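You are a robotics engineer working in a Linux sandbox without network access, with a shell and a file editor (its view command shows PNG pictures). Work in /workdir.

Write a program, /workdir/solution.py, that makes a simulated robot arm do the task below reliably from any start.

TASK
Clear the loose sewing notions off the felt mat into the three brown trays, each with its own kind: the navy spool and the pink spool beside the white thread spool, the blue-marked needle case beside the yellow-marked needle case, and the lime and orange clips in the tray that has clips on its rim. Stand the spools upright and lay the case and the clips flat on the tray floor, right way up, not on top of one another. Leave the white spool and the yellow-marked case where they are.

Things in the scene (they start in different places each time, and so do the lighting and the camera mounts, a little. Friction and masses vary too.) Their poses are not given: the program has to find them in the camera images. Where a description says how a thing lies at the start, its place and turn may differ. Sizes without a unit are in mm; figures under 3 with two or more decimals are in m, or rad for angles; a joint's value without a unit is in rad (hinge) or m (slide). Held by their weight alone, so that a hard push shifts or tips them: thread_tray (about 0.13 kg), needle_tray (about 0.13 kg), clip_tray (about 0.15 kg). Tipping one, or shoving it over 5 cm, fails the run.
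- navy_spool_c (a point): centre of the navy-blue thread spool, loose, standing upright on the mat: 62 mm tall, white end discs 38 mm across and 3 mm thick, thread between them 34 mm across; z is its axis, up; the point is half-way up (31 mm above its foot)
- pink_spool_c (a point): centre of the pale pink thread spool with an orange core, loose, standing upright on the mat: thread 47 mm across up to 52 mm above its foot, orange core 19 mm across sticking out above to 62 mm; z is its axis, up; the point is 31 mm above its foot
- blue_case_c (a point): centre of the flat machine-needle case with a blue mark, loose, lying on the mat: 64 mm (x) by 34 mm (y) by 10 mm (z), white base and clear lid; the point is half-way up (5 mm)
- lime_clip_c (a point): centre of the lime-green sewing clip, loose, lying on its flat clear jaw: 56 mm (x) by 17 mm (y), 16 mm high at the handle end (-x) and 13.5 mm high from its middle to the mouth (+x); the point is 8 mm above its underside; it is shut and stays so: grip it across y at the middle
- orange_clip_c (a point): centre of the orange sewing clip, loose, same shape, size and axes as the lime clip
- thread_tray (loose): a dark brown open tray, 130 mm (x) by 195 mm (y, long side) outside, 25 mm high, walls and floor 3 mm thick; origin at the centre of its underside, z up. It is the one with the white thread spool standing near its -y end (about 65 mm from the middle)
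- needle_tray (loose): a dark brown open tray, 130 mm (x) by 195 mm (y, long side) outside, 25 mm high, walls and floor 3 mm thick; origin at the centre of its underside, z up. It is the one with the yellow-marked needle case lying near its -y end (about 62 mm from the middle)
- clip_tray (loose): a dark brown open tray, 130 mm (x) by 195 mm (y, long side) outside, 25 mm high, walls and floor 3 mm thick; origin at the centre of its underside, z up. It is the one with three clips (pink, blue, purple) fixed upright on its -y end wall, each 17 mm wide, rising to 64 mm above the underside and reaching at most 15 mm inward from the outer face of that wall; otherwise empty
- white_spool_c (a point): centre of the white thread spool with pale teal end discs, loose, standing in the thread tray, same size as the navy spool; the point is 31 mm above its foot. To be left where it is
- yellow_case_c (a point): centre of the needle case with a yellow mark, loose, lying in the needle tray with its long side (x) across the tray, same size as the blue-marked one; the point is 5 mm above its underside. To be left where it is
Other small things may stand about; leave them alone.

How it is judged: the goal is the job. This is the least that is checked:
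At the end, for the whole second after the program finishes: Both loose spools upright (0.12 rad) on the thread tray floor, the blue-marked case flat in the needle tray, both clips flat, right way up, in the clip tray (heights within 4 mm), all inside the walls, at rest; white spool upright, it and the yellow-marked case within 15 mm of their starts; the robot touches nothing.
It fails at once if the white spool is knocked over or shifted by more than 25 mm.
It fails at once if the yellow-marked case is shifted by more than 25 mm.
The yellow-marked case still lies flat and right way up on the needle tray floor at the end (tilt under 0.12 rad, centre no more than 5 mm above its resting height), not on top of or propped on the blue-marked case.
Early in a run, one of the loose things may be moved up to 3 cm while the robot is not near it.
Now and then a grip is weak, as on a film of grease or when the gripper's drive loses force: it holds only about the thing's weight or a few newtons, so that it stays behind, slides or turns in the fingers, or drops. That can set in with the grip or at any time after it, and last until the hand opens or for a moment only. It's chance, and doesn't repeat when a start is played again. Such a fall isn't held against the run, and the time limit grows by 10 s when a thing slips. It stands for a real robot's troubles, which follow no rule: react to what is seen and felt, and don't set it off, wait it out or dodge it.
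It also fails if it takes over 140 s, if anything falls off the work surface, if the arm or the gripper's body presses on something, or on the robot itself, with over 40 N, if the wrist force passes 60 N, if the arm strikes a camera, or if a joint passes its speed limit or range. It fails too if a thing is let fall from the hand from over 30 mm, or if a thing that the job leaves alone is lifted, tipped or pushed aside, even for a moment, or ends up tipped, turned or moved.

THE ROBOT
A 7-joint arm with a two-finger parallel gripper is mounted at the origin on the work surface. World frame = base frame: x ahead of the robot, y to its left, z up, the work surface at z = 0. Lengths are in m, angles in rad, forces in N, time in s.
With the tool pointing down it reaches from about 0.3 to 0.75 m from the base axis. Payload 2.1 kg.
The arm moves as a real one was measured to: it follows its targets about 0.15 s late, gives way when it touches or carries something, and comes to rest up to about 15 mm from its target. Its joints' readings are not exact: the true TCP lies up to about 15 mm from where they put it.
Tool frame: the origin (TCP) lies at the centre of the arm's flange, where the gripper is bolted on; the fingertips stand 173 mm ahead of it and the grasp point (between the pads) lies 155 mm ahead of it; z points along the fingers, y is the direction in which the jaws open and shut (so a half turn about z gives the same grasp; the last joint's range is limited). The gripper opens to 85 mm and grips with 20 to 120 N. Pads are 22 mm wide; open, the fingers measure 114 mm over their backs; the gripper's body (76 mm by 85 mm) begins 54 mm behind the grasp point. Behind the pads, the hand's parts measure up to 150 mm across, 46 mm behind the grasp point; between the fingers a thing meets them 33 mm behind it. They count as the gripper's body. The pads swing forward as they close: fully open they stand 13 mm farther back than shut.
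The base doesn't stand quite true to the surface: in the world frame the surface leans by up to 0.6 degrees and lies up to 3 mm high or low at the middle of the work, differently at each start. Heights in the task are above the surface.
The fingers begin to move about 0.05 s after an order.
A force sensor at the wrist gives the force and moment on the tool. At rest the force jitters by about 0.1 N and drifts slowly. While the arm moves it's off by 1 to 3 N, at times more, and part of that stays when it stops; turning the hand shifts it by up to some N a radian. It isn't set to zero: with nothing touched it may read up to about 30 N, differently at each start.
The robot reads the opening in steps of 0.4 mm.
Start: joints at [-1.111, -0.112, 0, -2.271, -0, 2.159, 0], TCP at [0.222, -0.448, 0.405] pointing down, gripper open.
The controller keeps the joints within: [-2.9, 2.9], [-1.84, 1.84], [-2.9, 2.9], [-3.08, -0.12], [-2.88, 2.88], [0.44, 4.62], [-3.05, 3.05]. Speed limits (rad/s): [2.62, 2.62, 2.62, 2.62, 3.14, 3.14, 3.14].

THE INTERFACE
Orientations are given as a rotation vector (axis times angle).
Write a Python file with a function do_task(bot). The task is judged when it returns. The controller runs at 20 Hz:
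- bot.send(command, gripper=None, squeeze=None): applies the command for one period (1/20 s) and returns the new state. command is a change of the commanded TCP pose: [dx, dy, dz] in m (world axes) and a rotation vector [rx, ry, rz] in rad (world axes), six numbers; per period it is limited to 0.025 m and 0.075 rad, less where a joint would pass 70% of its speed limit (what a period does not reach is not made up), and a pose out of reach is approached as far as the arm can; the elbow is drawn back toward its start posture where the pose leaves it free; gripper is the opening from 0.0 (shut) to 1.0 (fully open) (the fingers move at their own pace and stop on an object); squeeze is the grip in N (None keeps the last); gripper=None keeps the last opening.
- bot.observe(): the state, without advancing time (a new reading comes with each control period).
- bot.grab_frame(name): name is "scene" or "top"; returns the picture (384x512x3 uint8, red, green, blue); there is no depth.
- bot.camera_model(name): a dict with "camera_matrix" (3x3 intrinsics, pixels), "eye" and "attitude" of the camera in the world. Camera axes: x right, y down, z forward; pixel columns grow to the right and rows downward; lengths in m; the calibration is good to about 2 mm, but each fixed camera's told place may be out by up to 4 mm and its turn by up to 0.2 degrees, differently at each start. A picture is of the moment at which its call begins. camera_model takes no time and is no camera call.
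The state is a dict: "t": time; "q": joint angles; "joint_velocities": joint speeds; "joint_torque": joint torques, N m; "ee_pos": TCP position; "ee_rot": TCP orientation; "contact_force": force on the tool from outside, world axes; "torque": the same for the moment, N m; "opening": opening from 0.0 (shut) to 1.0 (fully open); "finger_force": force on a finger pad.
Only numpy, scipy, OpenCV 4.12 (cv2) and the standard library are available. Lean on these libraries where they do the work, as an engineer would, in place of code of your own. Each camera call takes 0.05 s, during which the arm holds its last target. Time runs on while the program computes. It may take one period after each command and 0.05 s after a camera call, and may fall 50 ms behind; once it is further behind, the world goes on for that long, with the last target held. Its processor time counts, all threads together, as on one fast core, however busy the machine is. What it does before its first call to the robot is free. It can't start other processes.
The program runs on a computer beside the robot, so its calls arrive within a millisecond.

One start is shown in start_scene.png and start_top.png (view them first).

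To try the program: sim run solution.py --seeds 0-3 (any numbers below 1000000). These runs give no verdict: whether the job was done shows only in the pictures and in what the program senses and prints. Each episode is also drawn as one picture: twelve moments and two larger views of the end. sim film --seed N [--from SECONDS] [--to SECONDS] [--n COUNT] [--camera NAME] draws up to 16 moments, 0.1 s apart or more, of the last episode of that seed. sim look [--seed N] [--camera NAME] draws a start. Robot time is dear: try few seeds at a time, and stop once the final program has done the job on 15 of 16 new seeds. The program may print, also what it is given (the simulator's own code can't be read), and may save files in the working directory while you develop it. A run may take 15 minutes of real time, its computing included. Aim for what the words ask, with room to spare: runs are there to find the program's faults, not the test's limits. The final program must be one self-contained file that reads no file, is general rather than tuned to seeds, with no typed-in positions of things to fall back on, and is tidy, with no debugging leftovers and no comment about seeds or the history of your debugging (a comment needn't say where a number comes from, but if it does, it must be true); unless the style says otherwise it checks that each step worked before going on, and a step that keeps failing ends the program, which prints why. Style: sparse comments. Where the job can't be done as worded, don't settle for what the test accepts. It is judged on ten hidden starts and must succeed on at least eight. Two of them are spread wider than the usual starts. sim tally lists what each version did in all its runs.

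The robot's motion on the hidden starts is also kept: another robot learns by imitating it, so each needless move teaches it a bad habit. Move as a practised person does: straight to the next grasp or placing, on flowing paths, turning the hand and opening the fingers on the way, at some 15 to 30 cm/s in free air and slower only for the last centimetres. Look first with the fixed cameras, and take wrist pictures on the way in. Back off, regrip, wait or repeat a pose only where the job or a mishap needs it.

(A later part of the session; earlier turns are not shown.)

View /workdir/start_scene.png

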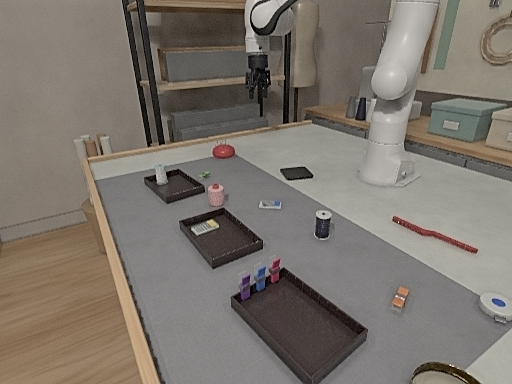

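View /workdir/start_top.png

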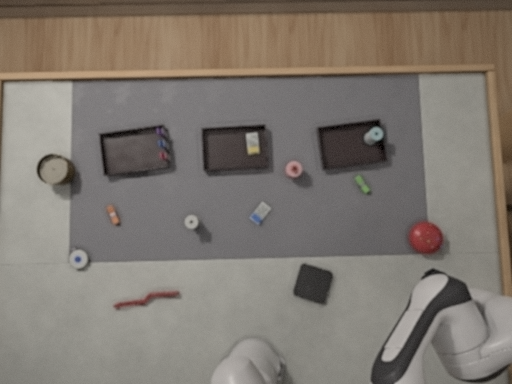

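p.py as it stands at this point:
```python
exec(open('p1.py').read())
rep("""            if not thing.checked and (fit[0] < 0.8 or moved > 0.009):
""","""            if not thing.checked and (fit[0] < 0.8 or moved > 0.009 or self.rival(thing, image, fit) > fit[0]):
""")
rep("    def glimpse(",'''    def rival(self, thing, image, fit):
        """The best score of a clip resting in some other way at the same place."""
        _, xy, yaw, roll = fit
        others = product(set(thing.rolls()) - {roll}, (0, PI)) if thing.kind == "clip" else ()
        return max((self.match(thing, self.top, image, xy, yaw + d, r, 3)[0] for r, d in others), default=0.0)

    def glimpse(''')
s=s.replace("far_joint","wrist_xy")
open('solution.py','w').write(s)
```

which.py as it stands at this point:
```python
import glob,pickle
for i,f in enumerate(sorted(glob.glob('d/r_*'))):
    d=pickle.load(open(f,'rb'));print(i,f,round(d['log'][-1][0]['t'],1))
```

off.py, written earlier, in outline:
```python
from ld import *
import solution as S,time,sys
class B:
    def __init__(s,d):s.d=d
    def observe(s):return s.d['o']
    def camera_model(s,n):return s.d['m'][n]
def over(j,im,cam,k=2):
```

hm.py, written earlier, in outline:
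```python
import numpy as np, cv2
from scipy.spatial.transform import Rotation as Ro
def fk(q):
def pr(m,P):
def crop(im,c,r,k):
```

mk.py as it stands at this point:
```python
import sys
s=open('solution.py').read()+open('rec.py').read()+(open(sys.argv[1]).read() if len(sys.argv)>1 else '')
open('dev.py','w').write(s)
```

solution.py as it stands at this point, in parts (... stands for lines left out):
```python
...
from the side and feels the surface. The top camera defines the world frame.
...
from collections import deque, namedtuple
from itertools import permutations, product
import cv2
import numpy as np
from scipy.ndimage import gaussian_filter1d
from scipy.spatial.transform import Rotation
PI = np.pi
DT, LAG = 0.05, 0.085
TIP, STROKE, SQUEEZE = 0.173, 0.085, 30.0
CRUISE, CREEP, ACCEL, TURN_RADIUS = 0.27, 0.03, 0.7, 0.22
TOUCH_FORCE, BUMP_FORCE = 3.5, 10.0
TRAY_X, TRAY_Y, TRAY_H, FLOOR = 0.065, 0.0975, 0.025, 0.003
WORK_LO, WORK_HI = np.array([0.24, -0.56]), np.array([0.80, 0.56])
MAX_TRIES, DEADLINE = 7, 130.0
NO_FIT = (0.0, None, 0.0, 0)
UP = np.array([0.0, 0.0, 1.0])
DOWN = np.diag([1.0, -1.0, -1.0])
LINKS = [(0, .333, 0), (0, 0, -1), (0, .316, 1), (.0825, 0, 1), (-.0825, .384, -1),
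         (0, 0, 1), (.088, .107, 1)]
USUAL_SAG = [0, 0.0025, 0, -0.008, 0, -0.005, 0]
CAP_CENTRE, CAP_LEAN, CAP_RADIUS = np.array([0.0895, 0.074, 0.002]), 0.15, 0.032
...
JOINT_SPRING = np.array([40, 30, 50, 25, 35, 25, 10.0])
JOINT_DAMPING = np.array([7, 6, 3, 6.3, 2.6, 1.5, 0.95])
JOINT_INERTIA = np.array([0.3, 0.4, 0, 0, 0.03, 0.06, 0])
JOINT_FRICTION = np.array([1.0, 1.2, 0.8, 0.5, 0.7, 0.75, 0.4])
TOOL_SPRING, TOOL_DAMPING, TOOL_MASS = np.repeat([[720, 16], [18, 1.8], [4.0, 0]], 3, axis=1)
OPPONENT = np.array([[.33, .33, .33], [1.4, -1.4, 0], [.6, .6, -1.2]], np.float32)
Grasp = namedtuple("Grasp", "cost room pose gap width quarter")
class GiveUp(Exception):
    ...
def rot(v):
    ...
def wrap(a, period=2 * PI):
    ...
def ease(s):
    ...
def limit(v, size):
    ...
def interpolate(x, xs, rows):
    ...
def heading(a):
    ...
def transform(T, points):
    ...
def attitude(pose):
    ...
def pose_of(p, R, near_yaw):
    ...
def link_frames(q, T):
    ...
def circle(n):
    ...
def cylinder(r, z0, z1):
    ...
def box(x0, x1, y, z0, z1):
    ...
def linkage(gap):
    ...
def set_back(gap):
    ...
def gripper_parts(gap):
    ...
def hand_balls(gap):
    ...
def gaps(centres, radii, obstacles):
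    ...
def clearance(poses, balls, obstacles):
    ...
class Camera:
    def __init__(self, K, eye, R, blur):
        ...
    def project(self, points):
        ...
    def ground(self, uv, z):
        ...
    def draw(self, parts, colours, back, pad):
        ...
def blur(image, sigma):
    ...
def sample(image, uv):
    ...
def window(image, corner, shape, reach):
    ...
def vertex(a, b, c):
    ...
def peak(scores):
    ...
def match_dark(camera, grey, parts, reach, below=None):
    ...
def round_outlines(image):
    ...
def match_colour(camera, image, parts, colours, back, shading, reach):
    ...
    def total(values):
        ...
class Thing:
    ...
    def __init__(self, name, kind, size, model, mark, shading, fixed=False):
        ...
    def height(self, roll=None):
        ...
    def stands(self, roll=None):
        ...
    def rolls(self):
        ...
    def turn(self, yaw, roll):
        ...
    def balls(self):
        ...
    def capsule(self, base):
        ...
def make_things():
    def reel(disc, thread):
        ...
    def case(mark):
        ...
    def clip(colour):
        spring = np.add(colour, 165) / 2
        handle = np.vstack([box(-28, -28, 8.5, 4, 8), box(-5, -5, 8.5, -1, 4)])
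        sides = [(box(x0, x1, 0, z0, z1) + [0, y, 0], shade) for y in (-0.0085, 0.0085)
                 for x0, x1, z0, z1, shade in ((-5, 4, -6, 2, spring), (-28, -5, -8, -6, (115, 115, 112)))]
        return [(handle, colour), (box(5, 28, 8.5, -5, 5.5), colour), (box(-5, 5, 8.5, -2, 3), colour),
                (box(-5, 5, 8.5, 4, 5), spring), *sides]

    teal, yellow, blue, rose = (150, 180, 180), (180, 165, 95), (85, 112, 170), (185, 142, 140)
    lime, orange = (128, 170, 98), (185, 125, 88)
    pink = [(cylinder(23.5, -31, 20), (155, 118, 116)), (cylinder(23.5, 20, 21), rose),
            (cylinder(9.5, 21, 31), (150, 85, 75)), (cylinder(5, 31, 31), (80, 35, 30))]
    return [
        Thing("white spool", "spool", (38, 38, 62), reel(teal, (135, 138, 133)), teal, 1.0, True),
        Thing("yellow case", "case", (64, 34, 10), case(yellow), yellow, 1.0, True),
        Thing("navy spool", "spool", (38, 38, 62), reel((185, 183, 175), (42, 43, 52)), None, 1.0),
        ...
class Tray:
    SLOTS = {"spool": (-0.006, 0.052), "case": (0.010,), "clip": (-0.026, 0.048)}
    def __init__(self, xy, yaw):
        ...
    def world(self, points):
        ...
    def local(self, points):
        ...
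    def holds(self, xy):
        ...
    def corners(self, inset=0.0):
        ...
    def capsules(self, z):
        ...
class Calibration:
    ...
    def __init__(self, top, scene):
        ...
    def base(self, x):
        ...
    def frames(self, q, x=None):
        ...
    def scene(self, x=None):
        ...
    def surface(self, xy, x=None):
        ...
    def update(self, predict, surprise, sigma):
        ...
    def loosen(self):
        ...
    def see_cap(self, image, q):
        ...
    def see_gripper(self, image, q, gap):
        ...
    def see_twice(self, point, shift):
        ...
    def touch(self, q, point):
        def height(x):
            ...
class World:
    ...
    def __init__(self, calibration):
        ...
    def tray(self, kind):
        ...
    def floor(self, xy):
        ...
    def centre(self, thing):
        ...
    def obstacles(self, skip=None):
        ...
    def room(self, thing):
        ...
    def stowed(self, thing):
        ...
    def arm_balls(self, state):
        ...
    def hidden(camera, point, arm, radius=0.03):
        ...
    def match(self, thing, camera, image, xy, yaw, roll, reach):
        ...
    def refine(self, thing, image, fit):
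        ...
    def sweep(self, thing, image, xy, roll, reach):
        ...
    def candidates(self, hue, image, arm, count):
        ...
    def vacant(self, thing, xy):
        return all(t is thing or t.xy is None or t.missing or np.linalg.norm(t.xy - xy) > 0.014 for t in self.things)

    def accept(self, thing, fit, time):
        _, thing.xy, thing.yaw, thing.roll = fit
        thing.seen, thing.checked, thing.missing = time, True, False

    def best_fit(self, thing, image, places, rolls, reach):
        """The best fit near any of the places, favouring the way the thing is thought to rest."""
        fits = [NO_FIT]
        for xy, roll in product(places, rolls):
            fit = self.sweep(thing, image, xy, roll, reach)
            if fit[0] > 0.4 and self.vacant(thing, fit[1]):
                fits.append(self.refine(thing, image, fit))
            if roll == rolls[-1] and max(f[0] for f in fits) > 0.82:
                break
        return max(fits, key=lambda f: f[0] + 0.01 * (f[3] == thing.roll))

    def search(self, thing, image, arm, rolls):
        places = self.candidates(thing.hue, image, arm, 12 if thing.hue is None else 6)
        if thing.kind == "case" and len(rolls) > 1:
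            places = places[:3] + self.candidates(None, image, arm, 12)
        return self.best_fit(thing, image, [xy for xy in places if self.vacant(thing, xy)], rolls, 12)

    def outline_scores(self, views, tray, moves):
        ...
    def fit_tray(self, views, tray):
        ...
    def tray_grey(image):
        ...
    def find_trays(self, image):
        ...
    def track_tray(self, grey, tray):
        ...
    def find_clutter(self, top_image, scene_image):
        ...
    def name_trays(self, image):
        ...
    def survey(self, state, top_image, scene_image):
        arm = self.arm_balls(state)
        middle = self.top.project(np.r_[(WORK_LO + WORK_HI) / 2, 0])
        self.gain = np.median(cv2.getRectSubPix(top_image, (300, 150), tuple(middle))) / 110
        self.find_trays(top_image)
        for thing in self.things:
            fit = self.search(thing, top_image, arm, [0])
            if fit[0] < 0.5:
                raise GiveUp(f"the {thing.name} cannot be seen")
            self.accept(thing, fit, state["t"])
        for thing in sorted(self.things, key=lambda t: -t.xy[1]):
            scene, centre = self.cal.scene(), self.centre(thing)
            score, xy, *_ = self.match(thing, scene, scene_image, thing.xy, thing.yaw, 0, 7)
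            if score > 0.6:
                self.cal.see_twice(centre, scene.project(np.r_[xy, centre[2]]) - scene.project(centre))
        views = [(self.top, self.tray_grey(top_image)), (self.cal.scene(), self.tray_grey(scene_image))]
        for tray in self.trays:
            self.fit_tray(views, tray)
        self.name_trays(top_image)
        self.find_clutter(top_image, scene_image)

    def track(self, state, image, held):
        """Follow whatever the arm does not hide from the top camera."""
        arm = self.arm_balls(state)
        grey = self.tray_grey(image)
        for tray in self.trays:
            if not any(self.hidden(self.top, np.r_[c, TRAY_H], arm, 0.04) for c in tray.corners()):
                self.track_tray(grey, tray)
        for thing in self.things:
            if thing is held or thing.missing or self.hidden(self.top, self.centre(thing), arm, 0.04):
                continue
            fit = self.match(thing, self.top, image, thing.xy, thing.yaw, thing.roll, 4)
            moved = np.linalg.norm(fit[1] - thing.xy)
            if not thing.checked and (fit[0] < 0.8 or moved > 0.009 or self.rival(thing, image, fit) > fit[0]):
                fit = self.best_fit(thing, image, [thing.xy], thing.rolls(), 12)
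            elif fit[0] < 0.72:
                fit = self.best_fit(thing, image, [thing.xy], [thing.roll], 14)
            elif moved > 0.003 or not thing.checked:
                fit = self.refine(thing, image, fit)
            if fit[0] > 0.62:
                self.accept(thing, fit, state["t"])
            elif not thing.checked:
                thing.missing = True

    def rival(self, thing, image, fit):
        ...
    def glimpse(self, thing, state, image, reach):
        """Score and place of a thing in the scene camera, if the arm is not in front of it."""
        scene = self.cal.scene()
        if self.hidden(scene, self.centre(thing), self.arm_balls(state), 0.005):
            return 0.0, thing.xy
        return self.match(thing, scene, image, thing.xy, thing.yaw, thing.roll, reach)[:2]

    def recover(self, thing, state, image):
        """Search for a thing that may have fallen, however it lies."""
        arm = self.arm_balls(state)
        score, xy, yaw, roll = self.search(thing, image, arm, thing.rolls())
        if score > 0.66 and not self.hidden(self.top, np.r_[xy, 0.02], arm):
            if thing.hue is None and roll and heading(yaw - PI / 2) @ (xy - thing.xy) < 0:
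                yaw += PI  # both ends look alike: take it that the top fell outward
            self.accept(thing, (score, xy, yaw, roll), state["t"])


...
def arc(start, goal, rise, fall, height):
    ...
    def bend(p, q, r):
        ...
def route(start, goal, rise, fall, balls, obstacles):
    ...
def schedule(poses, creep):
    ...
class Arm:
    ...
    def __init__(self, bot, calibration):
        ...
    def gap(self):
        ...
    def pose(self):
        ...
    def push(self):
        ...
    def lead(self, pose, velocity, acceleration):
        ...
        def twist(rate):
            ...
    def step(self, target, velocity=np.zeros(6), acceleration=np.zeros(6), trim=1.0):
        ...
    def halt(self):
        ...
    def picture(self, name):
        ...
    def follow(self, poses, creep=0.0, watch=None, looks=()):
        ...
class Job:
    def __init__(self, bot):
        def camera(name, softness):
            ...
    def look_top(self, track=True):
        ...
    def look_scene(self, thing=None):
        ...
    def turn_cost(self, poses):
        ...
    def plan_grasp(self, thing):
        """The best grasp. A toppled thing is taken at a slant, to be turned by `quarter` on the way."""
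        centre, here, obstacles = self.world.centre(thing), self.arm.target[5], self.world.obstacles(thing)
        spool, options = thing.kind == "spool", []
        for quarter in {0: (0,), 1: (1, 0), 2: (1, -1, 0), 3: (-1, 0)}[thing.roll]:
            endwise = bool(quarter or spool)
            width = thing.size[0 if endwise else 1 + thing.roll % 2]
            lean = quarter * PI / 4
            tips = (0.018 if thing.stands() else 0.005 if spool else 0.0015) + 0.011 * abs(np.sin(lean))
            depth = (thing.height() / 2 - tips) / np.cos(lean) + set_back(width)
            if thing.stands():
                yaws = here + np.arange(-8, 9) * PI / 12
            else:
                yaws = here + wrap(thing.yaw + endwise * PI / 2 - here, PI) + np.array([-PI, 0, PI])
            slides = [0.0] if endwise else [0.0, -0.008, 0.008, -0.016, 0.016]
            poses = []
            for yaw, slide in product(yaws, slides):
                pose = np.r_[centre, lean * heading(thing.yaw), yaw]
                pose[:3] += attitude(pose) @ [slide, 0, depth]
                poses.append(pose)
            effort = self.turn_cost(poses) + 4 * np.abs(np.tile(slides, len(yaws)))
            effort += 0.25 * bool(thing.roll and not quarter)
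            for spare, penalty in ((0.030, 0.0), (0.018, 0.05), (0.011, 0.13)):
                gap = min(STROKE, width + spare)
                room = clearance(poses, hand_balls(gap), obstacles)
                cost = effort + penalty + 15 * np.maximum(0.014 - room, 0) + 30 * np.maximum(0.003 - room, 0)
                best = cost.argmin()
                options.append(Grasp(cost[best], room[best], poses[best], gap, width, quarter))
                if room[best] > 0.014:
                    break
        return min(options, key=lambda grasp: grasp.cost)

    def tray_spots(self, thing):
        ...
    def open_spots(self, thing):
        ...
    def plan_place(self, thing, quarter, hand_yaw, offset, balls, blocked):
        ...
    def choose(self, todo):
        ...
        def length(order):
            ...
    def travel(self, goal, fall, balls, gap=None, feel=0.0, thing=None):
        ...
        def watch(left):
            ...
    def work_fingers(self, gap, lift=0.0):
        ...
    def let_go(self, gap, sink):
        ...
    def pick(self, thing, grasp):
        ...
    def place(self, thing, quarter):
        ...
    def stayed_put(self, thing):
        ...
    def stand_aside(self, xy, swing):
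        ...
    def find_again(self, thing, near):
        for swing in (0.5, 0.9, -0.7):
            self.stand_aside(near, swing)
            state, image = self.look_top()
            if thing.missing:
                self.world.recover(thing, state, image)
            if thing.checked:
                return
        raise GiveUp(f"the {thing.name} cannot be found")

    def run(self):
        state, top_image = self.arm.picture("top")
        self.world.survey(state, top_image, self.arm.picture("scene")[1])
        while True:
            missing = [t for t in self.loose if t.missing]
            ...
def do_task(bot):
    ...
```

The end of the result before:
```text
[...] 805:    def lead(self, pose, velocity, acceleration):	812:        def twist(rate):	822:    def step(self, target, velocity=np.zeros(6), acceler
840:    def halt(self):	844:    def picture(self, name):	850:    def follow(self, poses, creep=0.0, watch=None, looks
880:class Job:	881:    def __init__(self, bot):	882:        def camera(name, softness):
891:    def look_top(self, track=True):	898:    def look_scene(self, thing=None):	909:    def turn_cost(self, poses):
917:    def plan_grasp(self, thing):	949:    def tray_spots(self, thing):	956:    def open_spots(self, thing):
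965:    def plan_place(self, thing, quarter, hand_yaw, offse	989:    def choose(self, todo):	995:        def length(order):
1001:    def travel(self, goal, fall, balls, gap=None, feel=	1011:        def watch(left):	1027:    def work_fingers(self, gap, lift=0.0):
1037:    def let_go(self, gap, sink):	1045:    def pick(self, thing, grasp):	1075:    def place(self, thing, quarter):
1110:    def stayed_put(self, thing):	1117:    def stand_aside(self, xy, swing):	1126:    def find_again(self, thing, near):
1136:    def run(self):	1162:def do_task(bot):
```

```bash
cd /workdir; sim tally | tail -4; cat > p.py <<'E'
exec(open('p1.py').read())
rep("""        return all(t is thing or t.xy is None or t.missing or np.linalg.norm(t.xy - xy) > 0.014 for t in self.things)
""","""        others = [t.capsule(1.0) for t in self.things if t is not thing and t.xy is not None and not t.missing]
        others += [[*c[:5], 1.0] for c in self.clutter]
        return not others or gaps(np.r_[xy, 0][None], 0.003, np.array(others)) > 0
""")
rep("""        if thing.kind == "case" and len(rolls) > 1:
            places = places[:3] + self.candidates(None, image, arm, 12)
        return self.best_fit(thing, image, [xy for xy in places if self.vacant(thing, xy)], rolls, 12)
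""","""        if thing.missing:
            if thing.kind == "case":
                places = places[:3] + self.candidates(None, image, arm, 12)
            if thing.hue is None:
                places += self.candidates(None, 255 - image, arm, 12)
                places += [thing.xy + d for d in product((0, -0.06, 0.06), repeat=2)]
            places = sorted(places, key=lambda xy: np.linalg.norm(xy - thing.xy))[:14]
        else:
            places = [xy for xy in places if self.vacant(thing, xy)]
        return self.best_fit(thing, image, places, rolls, 12)
""")
rep("            if fit[0] > 0.62:\n","            if fit[0] > (0.75 if thing.checked else 0.62):\n")
rep("4 * np.abs(np.tile(slides","6 * np.abs(np.tile(slides")
open('solution.py','w').write(s)
E
python3 p.py; python3 which.py | tail -2; cat > a14.py <<'E'
from off import *
from hm import crop
rows=[]
for k,t,i,xy,oth in ((9,13.5,2,(.6,.3),{}),(9,20,2,(.6,.3),{}),(9,63.5,2,(.6,.3),{}),(9,47.5,3,(.6,.35),{}),(8,13,4,(.55,.15),{})):
    d=pickle.load(open(sorted(glob.glob('d/r_*'))[k],'rb'));d['o']=d['shots'][0][1];j=S.Job(B(d));w=j.world;w.survey(d['o'],d['shots'][0][2],d['shots'][1][2])
    o,top=[(o,im) for n,o,im in d['shots'] if n=='top' and o['t']>t][0];th=w.things[i];th.missing=True;th.xy=np.array(xy);t0=time.time()
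    f=w.search(th,top,w.arm_balls(o),th.rolls());print(k,th.name,f,time.time()-t0)
    r=[crop(top,w.top.project(np.r_[xy,0]),40,5)]
    if f[1] is not None:
        c=np.r_[f[1],.02];P=[p@th.turn(f[2],f[3]).T+c for p in th.parts];uv=w.top.project(c);od=np.argsort([p[:, 2].mean() - 0.05 * np.linalg.norm(p.mean(0) - w.top.eye) for p in P])
        pa,co=w.top.draw([P[i] for i in od],[np.multiply(th.colours[i],w.gain) for i in od],np.median(crop(top,uv,15,1).reshape(-1,3),0),20)
        r+=[crop(top,uv,20,10),crop(np.uint8(S.blur(pa,.9)),uv-co,20,10)]
    rows.append(np.vstack((r*3)[:3]))
save('z',np.hstack(rows))
E
python3 a14.py
```

View /workdir/pics/z.png

```text
version 5, dev.py: 4 runs, on seeds 2-5; peak wrist force 24 N, highest fall 12 mm, largest shift of a thing to be left alone 3 mm
version 6, dev.py: 2 runs, on seeds 6-7; peak wrist force 15 N, highest fall 50 mm, largest shift of a thing to be left alone 3 mm
version 7, dev.py: 2 runs, on seeds 8-9; peak wrist force 20 N, highest fall 46 mm, largest shift of a thing to be left alone 12 mm
The program as it stands hasn't run.
8 d/r_1799222840942.pkl 19.8
9 d/r_1799223145085.pkl 94.3
9 navy spool (0.6308616399765015, array([0.567, 0.279]), np.float64(2.0004565196168236), 1) 1.859283208847046
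9 navy spool (0.7532215714454651, array([0.604, 0.37 ]), np.float64(5.295581888493878), 1) 1.891096830368042
9 navy spool (0.7127453684806824, array([0.638, 0.229]), np.float64(6.045639218508198), 1) 1.9282176494598389
9 pink spool (0.8928050994873047, array([0.613, 0.373]), np.float64(1.6306117698920046), 1) 0.15596652030944824
8 blue case (0.6367775201797485, array([ 0.555, -0.28 ]), np.float64(0.43751331189665454), 2) 5.539348840713501
```

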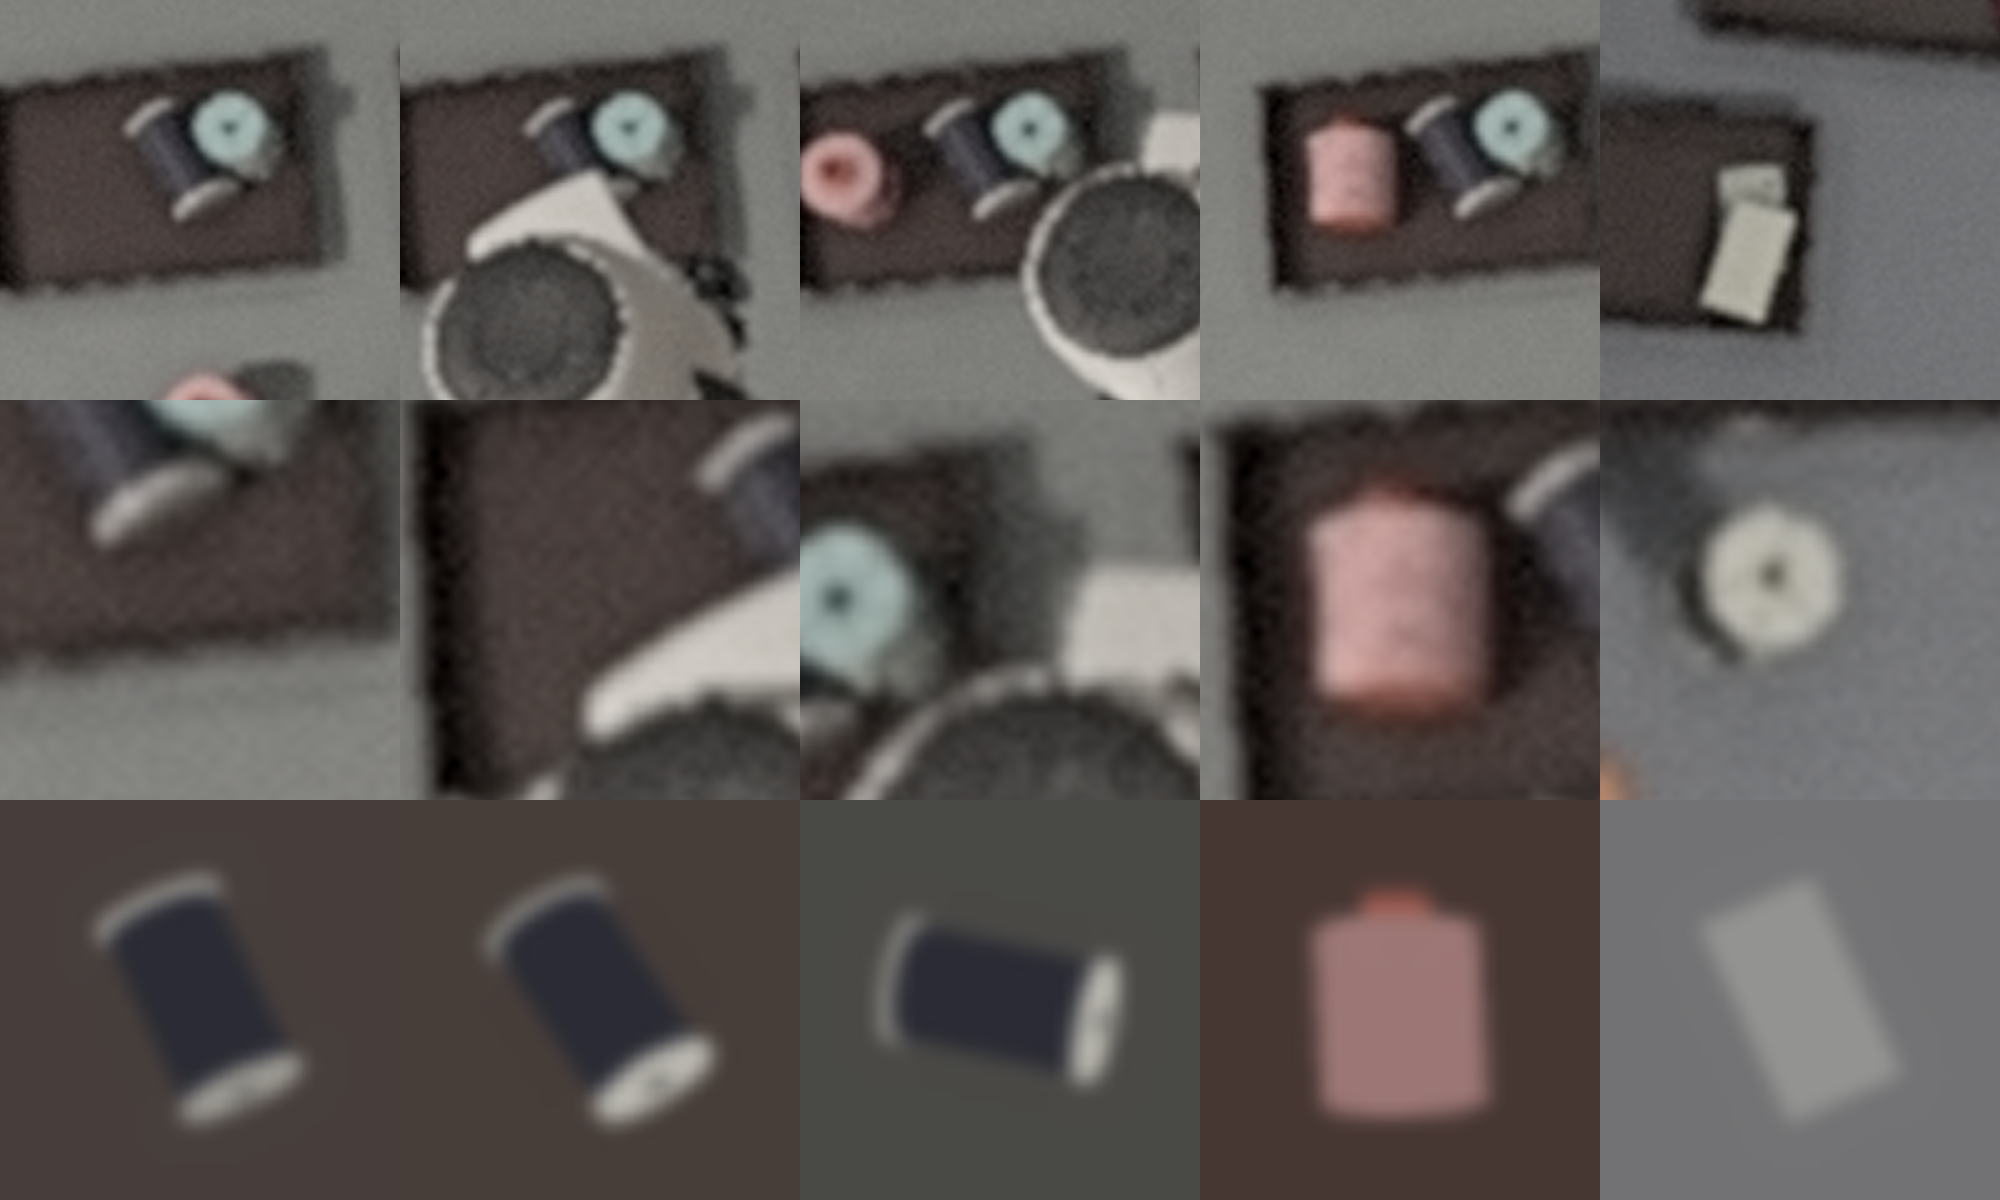

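```bash
cd /workdir; cat > p.py <<'E'
exec(open('p1.py').read())
rep("def best_fit(self, thing, image, places, rolls, reach):","def best_fit(self, thing, image, arm, places, rolls, reach):")
rep("""            if fit[0] > 0.4 and self.vacant(thing, fit[1]):
""","""            if fit[0] > 0.45 and self.vacant(thing, fit[1]) and not self.hidden(self.top, np.r_[fit[1], 0.02], arm):
""")
rep("self.best_fit(thing, image, places, rolls, 12)","self.best_fit(thing, image, arm, places, rolls, 12)")
rep("self.best_fit(thing, image, [thing.xy], thing.rolls(), 12)","self.best_fit(thing, image, arm, [thing.xy], thing.rolls(), 12)")
rep("self.best_fit(thing, image, [thing.xy], [thing.roll], 14)","self.best_fit(thing, image, arm, [thing.xy], [thing.roll], 14)")
rep("""        arm = self.arm_balls(state)
        score, xy, yaw, roll = self.search(thing, image, arm, thing.rolls())
        if score > 0.66 and not self.hidden(self.top, np.r_[xy, 0.02], arm):
""","""        score, xy, yaw, roll = self.search(thing, self.blank_others(thing, image), self.arm_balls(state), thing.rolls())
        if score > 0.7:
""")
rep("    def recover(",'''    def blank_others(self, thing, image):
        image = image.copy()
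        for other in self.things:
            if other is not thing and not other.missing:
                uv = self.top.project(np.vstack(other.parts) @ other.turn(other.yaw, other.roll).T + self.centre(other))
                middle = uv.mean(0)
                ground = np.percentile(sample(image, middle + 14 * circle(24)), 40, axis=0)
                outline = cv2.convexHull(np.int32(np.round(middle + 1.15 * (uv - middle))))
                cv2.fillConvexPoly(image, outline, tuple(ground))
        return image

    def recover(''')
rep("(42, 43, 52)","(48, 48, 57)")
open('solution.py','w').write(s)
E
python3 p.py; sed -i 's/f=w.search(th,top,/top=w.blank_others(th,top);f=w.search(th,top,/' a14.py; python3 a14.py; python3 off.py | cut -c1-62; python3 mk.py; sim run dev.py --seeds 20-23
```

```text
9 navy spool (0.725525975227356, array([0.623, 0.308]), np.float64(2.077129610395655), 1) 1.8656525611877441
9 navy spool (0.6747758388519287, array([0.654, 0.427]), 0.0, 0) 1.4959967136383057
9 navy spool (0.765690803527832, array([0.622, 0.308]), np.float64(2.0602750540512025), 1) 1.7500715255737305
9 pink spool (0.8928179144859314, array([0.613, 0.373]), np.float64(1.6303568744916939), 1) 0.14601373672485352
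8 blue case (0.6367775797843933, array([ 0.555, -0.28 ]), np.float64(0.4375135845467582), 2) 5.598036289215088
1.67 0.035 0.056 [0.939 0.949 0.893 0.934 0.917 0.906 0.93 ] [
1.59 0.030 0.051 [0.929 0.953 0.931 0.933 0.92  0.925 0.908] [
1.90 0.037 0.054 [0.94  0.957 0.908 0.945 0.928 0.912 0.814] [
1.53 0.032 0.051 [0.921 0.952 0.949 0.909 0.937 0.908 0.889] [
1.60 0.038 0.061 [0.922 0.914 0.936 0.91  0.923 0.836 0.924] [
1.61 0.031 0.054 [0.908 0.95  0.941 0.877 0.912 0.914 0.931] [
1.58 0.034 0.068 [0.944 0.946 0.954 0.947 0.933 0.889 0.922] [
1.69 0.034 0.050 [0.883 0.918 0.922 0.901 0.94  0.908 0.943] [
1.73 0.034 0.062 [0.89  0.954 0.884 0.952 0.938 0.912 0.92 ] [
1.58 0.036 0.053 [0.918 0.954 0.897 0.869 0.921 0.91  0.938] [
1.61 0.035 0.052 [0.947 0.96  0.912 0.925 0.909 0.911 0.921] [
1.66 0.036 0.069 [0.846 0.952 0.94  0.683 0.909 0.921 0.924] [
1.59 0.033 0.053 [0.941 0.946 0.928 0.939 0.86  0.89  0.892] [
1.71 0.033 0.066 [0.932 0.963 0.774 0.94  0.874 0.836 0.915] [
seed 20: ran (34.28 s, 0.48 s of it while the program computed)
  peaks (forces smoothed over 0.04 s; joint_speed as a share of its limit): {'wrist_N': 11.83, 'joint_speed': 0.42}
  printed:
       travel contact [ 0.3  0.3  1.9 -0.3 -0.9  0.3]
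    3.8 pick blue case True roll 0 gap 32.8 err [ 1.3 -1.5] z -0.3
       travel contact [ 0.7 -0.6 -2.7 -6.2 -3.9 -1.6]
    7.3 place blue case True
       8.4 saw lime clip score 0.88 roll 0 moved [-19.2  -9.2] turned 0.00
       travel contact [ 0.5 -0.1 -2.3  0.1 -0.3 -2.3]
    10.3 pick orange clip True roll 0 gap 16.0 err [2.7 1.5] z 0.8
       travel contact [ 0.1  0.8 -1.   6.5 -1.7 -1. ]
    13.7 place orange clip True
       14.2 saw blue case score 0.95 roll 0 moved [ 2.3 -2.5] turned -0.02
       travel contact [ 0.8  0.7 -2.3  3.1  0.7  1.7]
    16.5 pick lime clip True roll 0 gap 16.0 err [3.3 1.1] z 0.7
       16.9 saw orange clip score 0.91 roll 0 moved [4.5 0.6] turned -0.05
       travel contact [-2.  -0.9 -1.  -2.6  1.9  3.6]
    19.0 place lime clip True
       20.4 saw lime clip score 0.91 roll 0 moved [1.7 0.8] turned -0.00
       travel None [0.6 0.6 0.9 1.3 1.1 0.3]
    22.3 pick navy spool True roll 0 gap 33.5 err [0.8 0.4] z 17.7
       travel contact [ 0.   1.1 -0.7  5.1 -3.8  1.3]
    25.9 place navy spool True
       travel None [ 0.2 -0.   2.   2.1 -0.2 -0.3]
    28.5 pick pink spool True roll 0 gap 46.0 err [ 0.3 -0.1] z 17.3
       travel contact [-0.2 -0.6 -1.7 -3.7  1.3  5.2]
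    30.7 place pink spool True
       32.9 saw navy spool score 0.91 roll 0 moved [0.5 2.8] turned 0.00
       32.9 saw pink spool score 0.92 roll 0 moved [-0.7 -0.4] turned 0.00
    all five notions are in their trays
seed 21: ran (34.36 s, 0.46 s of it while the program computed)
  peaks (forces smoothed over 0.04 s; joint_speed as a share of its limit): {'wrist_N': 15.36, 'joint_speed': 0.46}
  printed:
       travel contact [ 0.4  0.5  0.5  0.2 -0.7  2.2]
    3.8 pick blue case True roll 0 gap 32.8 err [ 1.2 -1.8] z -0.1
       travel contact [-1.   0.9 -2.2  0.9  1.6  0.7]
    6.1 place blue case True
       travel contact [ 0.6  0.  -2.4 -2.8  0.5  2.8]
    9.6 pick lime clip True roll 0 gap 16.0 err [ 3.2 -0.8] z 0.6
       10.3 saw blue case score 0.96 roll 0 moved [-0.9  5.4] turned -0.01
       travel contact [-1.7 -0.9 -3.5 -4.5  2.7 -2.9]
    12.0 place lime clip True
       travel None [ 0.5 -0.7  1.4 -2.9  0.6 -1.9]
    14.9 pick navy spool True roll 0 gap 33.5 err [ 0.7 -0.2] z 18.0
       15.7 saw lime clip score 0.92 roll 0 moved [0.3 1. ] turned -0.05
       travel contact [-0.5  0.1 -2.9  0.1  0.5  2.7]
    17.9 place navy spool True
       travel None [ 0.6  0.9  0.8  3.   1.9 -1. ]
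    20.6 pick pink spool True roll 0 gap 46.0 err [0.7 0.7] z 16.3
       travel contact [-0.8  0.2 -3.1  1.2 -0.5  0.5]
    22.9 place pink spool True
       23.9 saw navy spool score 0.95 roll 0 moved [-0.2 -1. ] turned 0.00
       24.4 saw pink spool score 0.89 roll 0 moved [0.7 1.2] turned 0.00
       travel contact [-0.6  0.2 -3.5  3.4  3.6 -0.6]
    26.4 pick orange clip True roll 0 gap 16.0 err [1.  2.6] z 0.7
       travel contact [-0.5  0.9 -3.1  4.6 -0.1 -0.6]
    30.4 place orange clip True
       33.0 saw orange clip score 0.90 roll 0 moved [-1.3  3.3] turned 0.02
    all five notions are in their trays
seed 22: ran (35.31 s, 0.51 s of it while the program computed)
  peaks (forces smoothed over 0.04 s; joint_speed as a share of its limit): {'wrist_N': 19.93, 'joint_speed': 0.4}
  printed:
       travel None [-0.2  1.1  0.2  3.4  0.5  1.7]
    3.0 pick navy spool True roll 0 gap 33.5 err [-0.3  0.2] z 17.9
       travel contact [-0.2 -1.2 -4.7 -5.1 -1.7 -1. ]
    7.4 place navy spool True
       travel contact [ 0.1  0.1 -3.2 -2.8 -2.6 -0.1]
    10.8 pick lime clip True roll 0 gap 16.0 err [2.4 1.8] z 0.5
       travel contact [-1.  -0.4 -2.4 -1.   1.5 -0.3]
    14.0 place lime clip True
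       14.7 saw navy spool score 0.93 roll 0 moved [ 0.8 -2.3] turned 0.00
       travel contact [ 0.4 -0.2 -2.2  0.7 -0.5 -4. ]
    17.1 pick blue case True roll 0 gap 32.8 err [3.3 2.6] z 0.2
       17.9 saw lime clip score 0.85 roll 0 moved [3.  1.6] turned -0.04
       travel contact [ 0.1 -0.  -1.6  1.7 -1.7  0.6]
    19.7 place blue case True
       travel contact [-0.  -0.9 -1.5  1.  -0.2 -4.5]
    22.5 pick orange clip True roll 0 gap 16.0 err [ 1.9 -0.2] z 1.3
       23.8 saw blue case score 0.96 roll 0 moved [1.  1.4] turned -0.02
       travel contact [ 0.2 -0.2 -3.1 -2.  -0.5  0.8]
    25.5 place orange clip True
       travel None [0.7 0.9 0.7 2.  1.3 1.3]
    28.6 pick pink spool True roll 0 gap 46.0 err [0.9 0.2] z 16.2
       29.2 saw orange clip score 0.87 roll 0 moved [4.5 3.5] turned -0.07
       travel contact [-0.3 -0.1 -2.3 -1.3 -1.  -0.9]
    31.4 place pink spool True
       33.9 saw pink spool score 0.79 roll 0 moved [1.  2.1] turned 0.00
    all five notions are in their trays
seed 23: ran (34.63 s, 0.48 s of it while the program computed)
  peaks (forces smoothed over 0.04 s; joint_speed as a share of its limit): {'wrist_N': 16.3, 'joint_speed': 0.51}
  printed:
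       travel None [-0.   0.1  0.5  1.4  0.9 -1.6]
    3.3 pick pink spool True roll 0 gap 46.3 err [0.1 0.2] z 15.3
       4.0 saw orange clip score 0.90 roll 0 moved [-13.7  -9.4] turned 0.00
       travel contact [-0.4 -0.1 -1.6 -2.6  0.1 -0.3]
    5.8 place pink spool True
       travel contact [ 1.4  0.6  0.5  1.9 -0.3 -2. ]
    8.9 pick lime clip True roll 0 gap 16.0 err [ 2.5 -0.7] z 1.5
       10.6 saw pink spool score 0.88 roll 0 moved [1.1 1.2] turned 0.00
       travel contact [ 0.  -1.8 -2.8 -3.4 -1.  -0.7]
    12.8 place lime clip True
       travel None [ 0.5  0.4  1.9  2.2 -0.8 -3.2]
    15.5 pick navy spool True roll 0 gap 33.5 err [0.5 0.3] z 18.4
       16.3 saw lime clip score 0.92 roll 0 moved [2.7 0.2] turned 0.03
       travel contact [-0.7 -0.3 -0.8 -0.8  1.   1.3]
    18.5 place navy spool True
       travel contact [ 0.2  0.1 -0.9 -0.1  0.1 -2.6]
    21.0 pick orange clip True roll 0 gap 16.0 err [ 2.7 -0.3] z 0.7
       22.6 saw navy spool score 0.94 roll 0 moved [0.9 0.7] turned 0.00
       travel contact [-0.2 -1.5 -2.8 -5.3 -1.6  3.3]
    24.8 place orange clip True
       travel contact [ 0.7  0.8 -2.5  1.8  0.7 -4.2]
    27.4 pick blue case True roll 0 gap 32.8 err [3.8 1. ] z -0.5
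       28.5 saw orange clip score 0.91 roll 0 moved [2.4 0.1] turned -0.03
       travel contact [-1.2  0.8 -0.7  6.6  1.1  0.8]
    30.7 place blue case True
       33.2 saw blue case score 0.93 roll 0 moved [-0.7  3.4] turned -0.01
    all five notions are in their trays
seed 20 drawn, picture: /workdir/pics/film_29_20.png
seed 21 drawn, picture: /workdir/pics/film_29_21.png
seed 22 drawn, picture: /workdir/pics/film_29_22.png
seed 23 drawn, picture: /workdir/pics/film_29_23.png
4 run
```

View /workdir/pics/film_29_22.png

```bash
cd /workdir; cat > pl.py <<'E'
from off import *
fs=sorted(glob.glob('d/r_*'));ims=[]
for f in fs[-int(sys.argv[1]):]:
    d=pickle.load(open(f,'rb'));L=d['log'];t=np.array([l[0]['t'] for l in L])
    P=np.array([S.pose_of(l[0]['ee_pos'],S.rot(l[0]['ee_rot']),l[1][5])+l[2] for l in L]);v=np.r_[0,np.linalg.norm(np.diff(P[:,:3],axis=0),axis=1)/np.diff(t)]
    im=np.full((330,1900,3),255,'uint8');k=1880/t[-1]
    for y in (0,.1,.2,.3):cv2.line(im,(0,int(320-y*900)),(1900,int(320-y*900)),(220,220,220))
    for y,c in((P[:,2],(0,0,255)),(v,(255,0,0)),(np.array([l[0]['opening'] for l in L])*.085,(0,160,0)),(P[:,5]/30+.2,(150,150,150))):cv2.polylines(im,[np.int32(np.c_[t*k,320-y*900])],False,c,1)
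    ims.append(im)
save('z',np.vstack(ims))
E
python3 pl.py 4
```

View /workdir/pics/z.png

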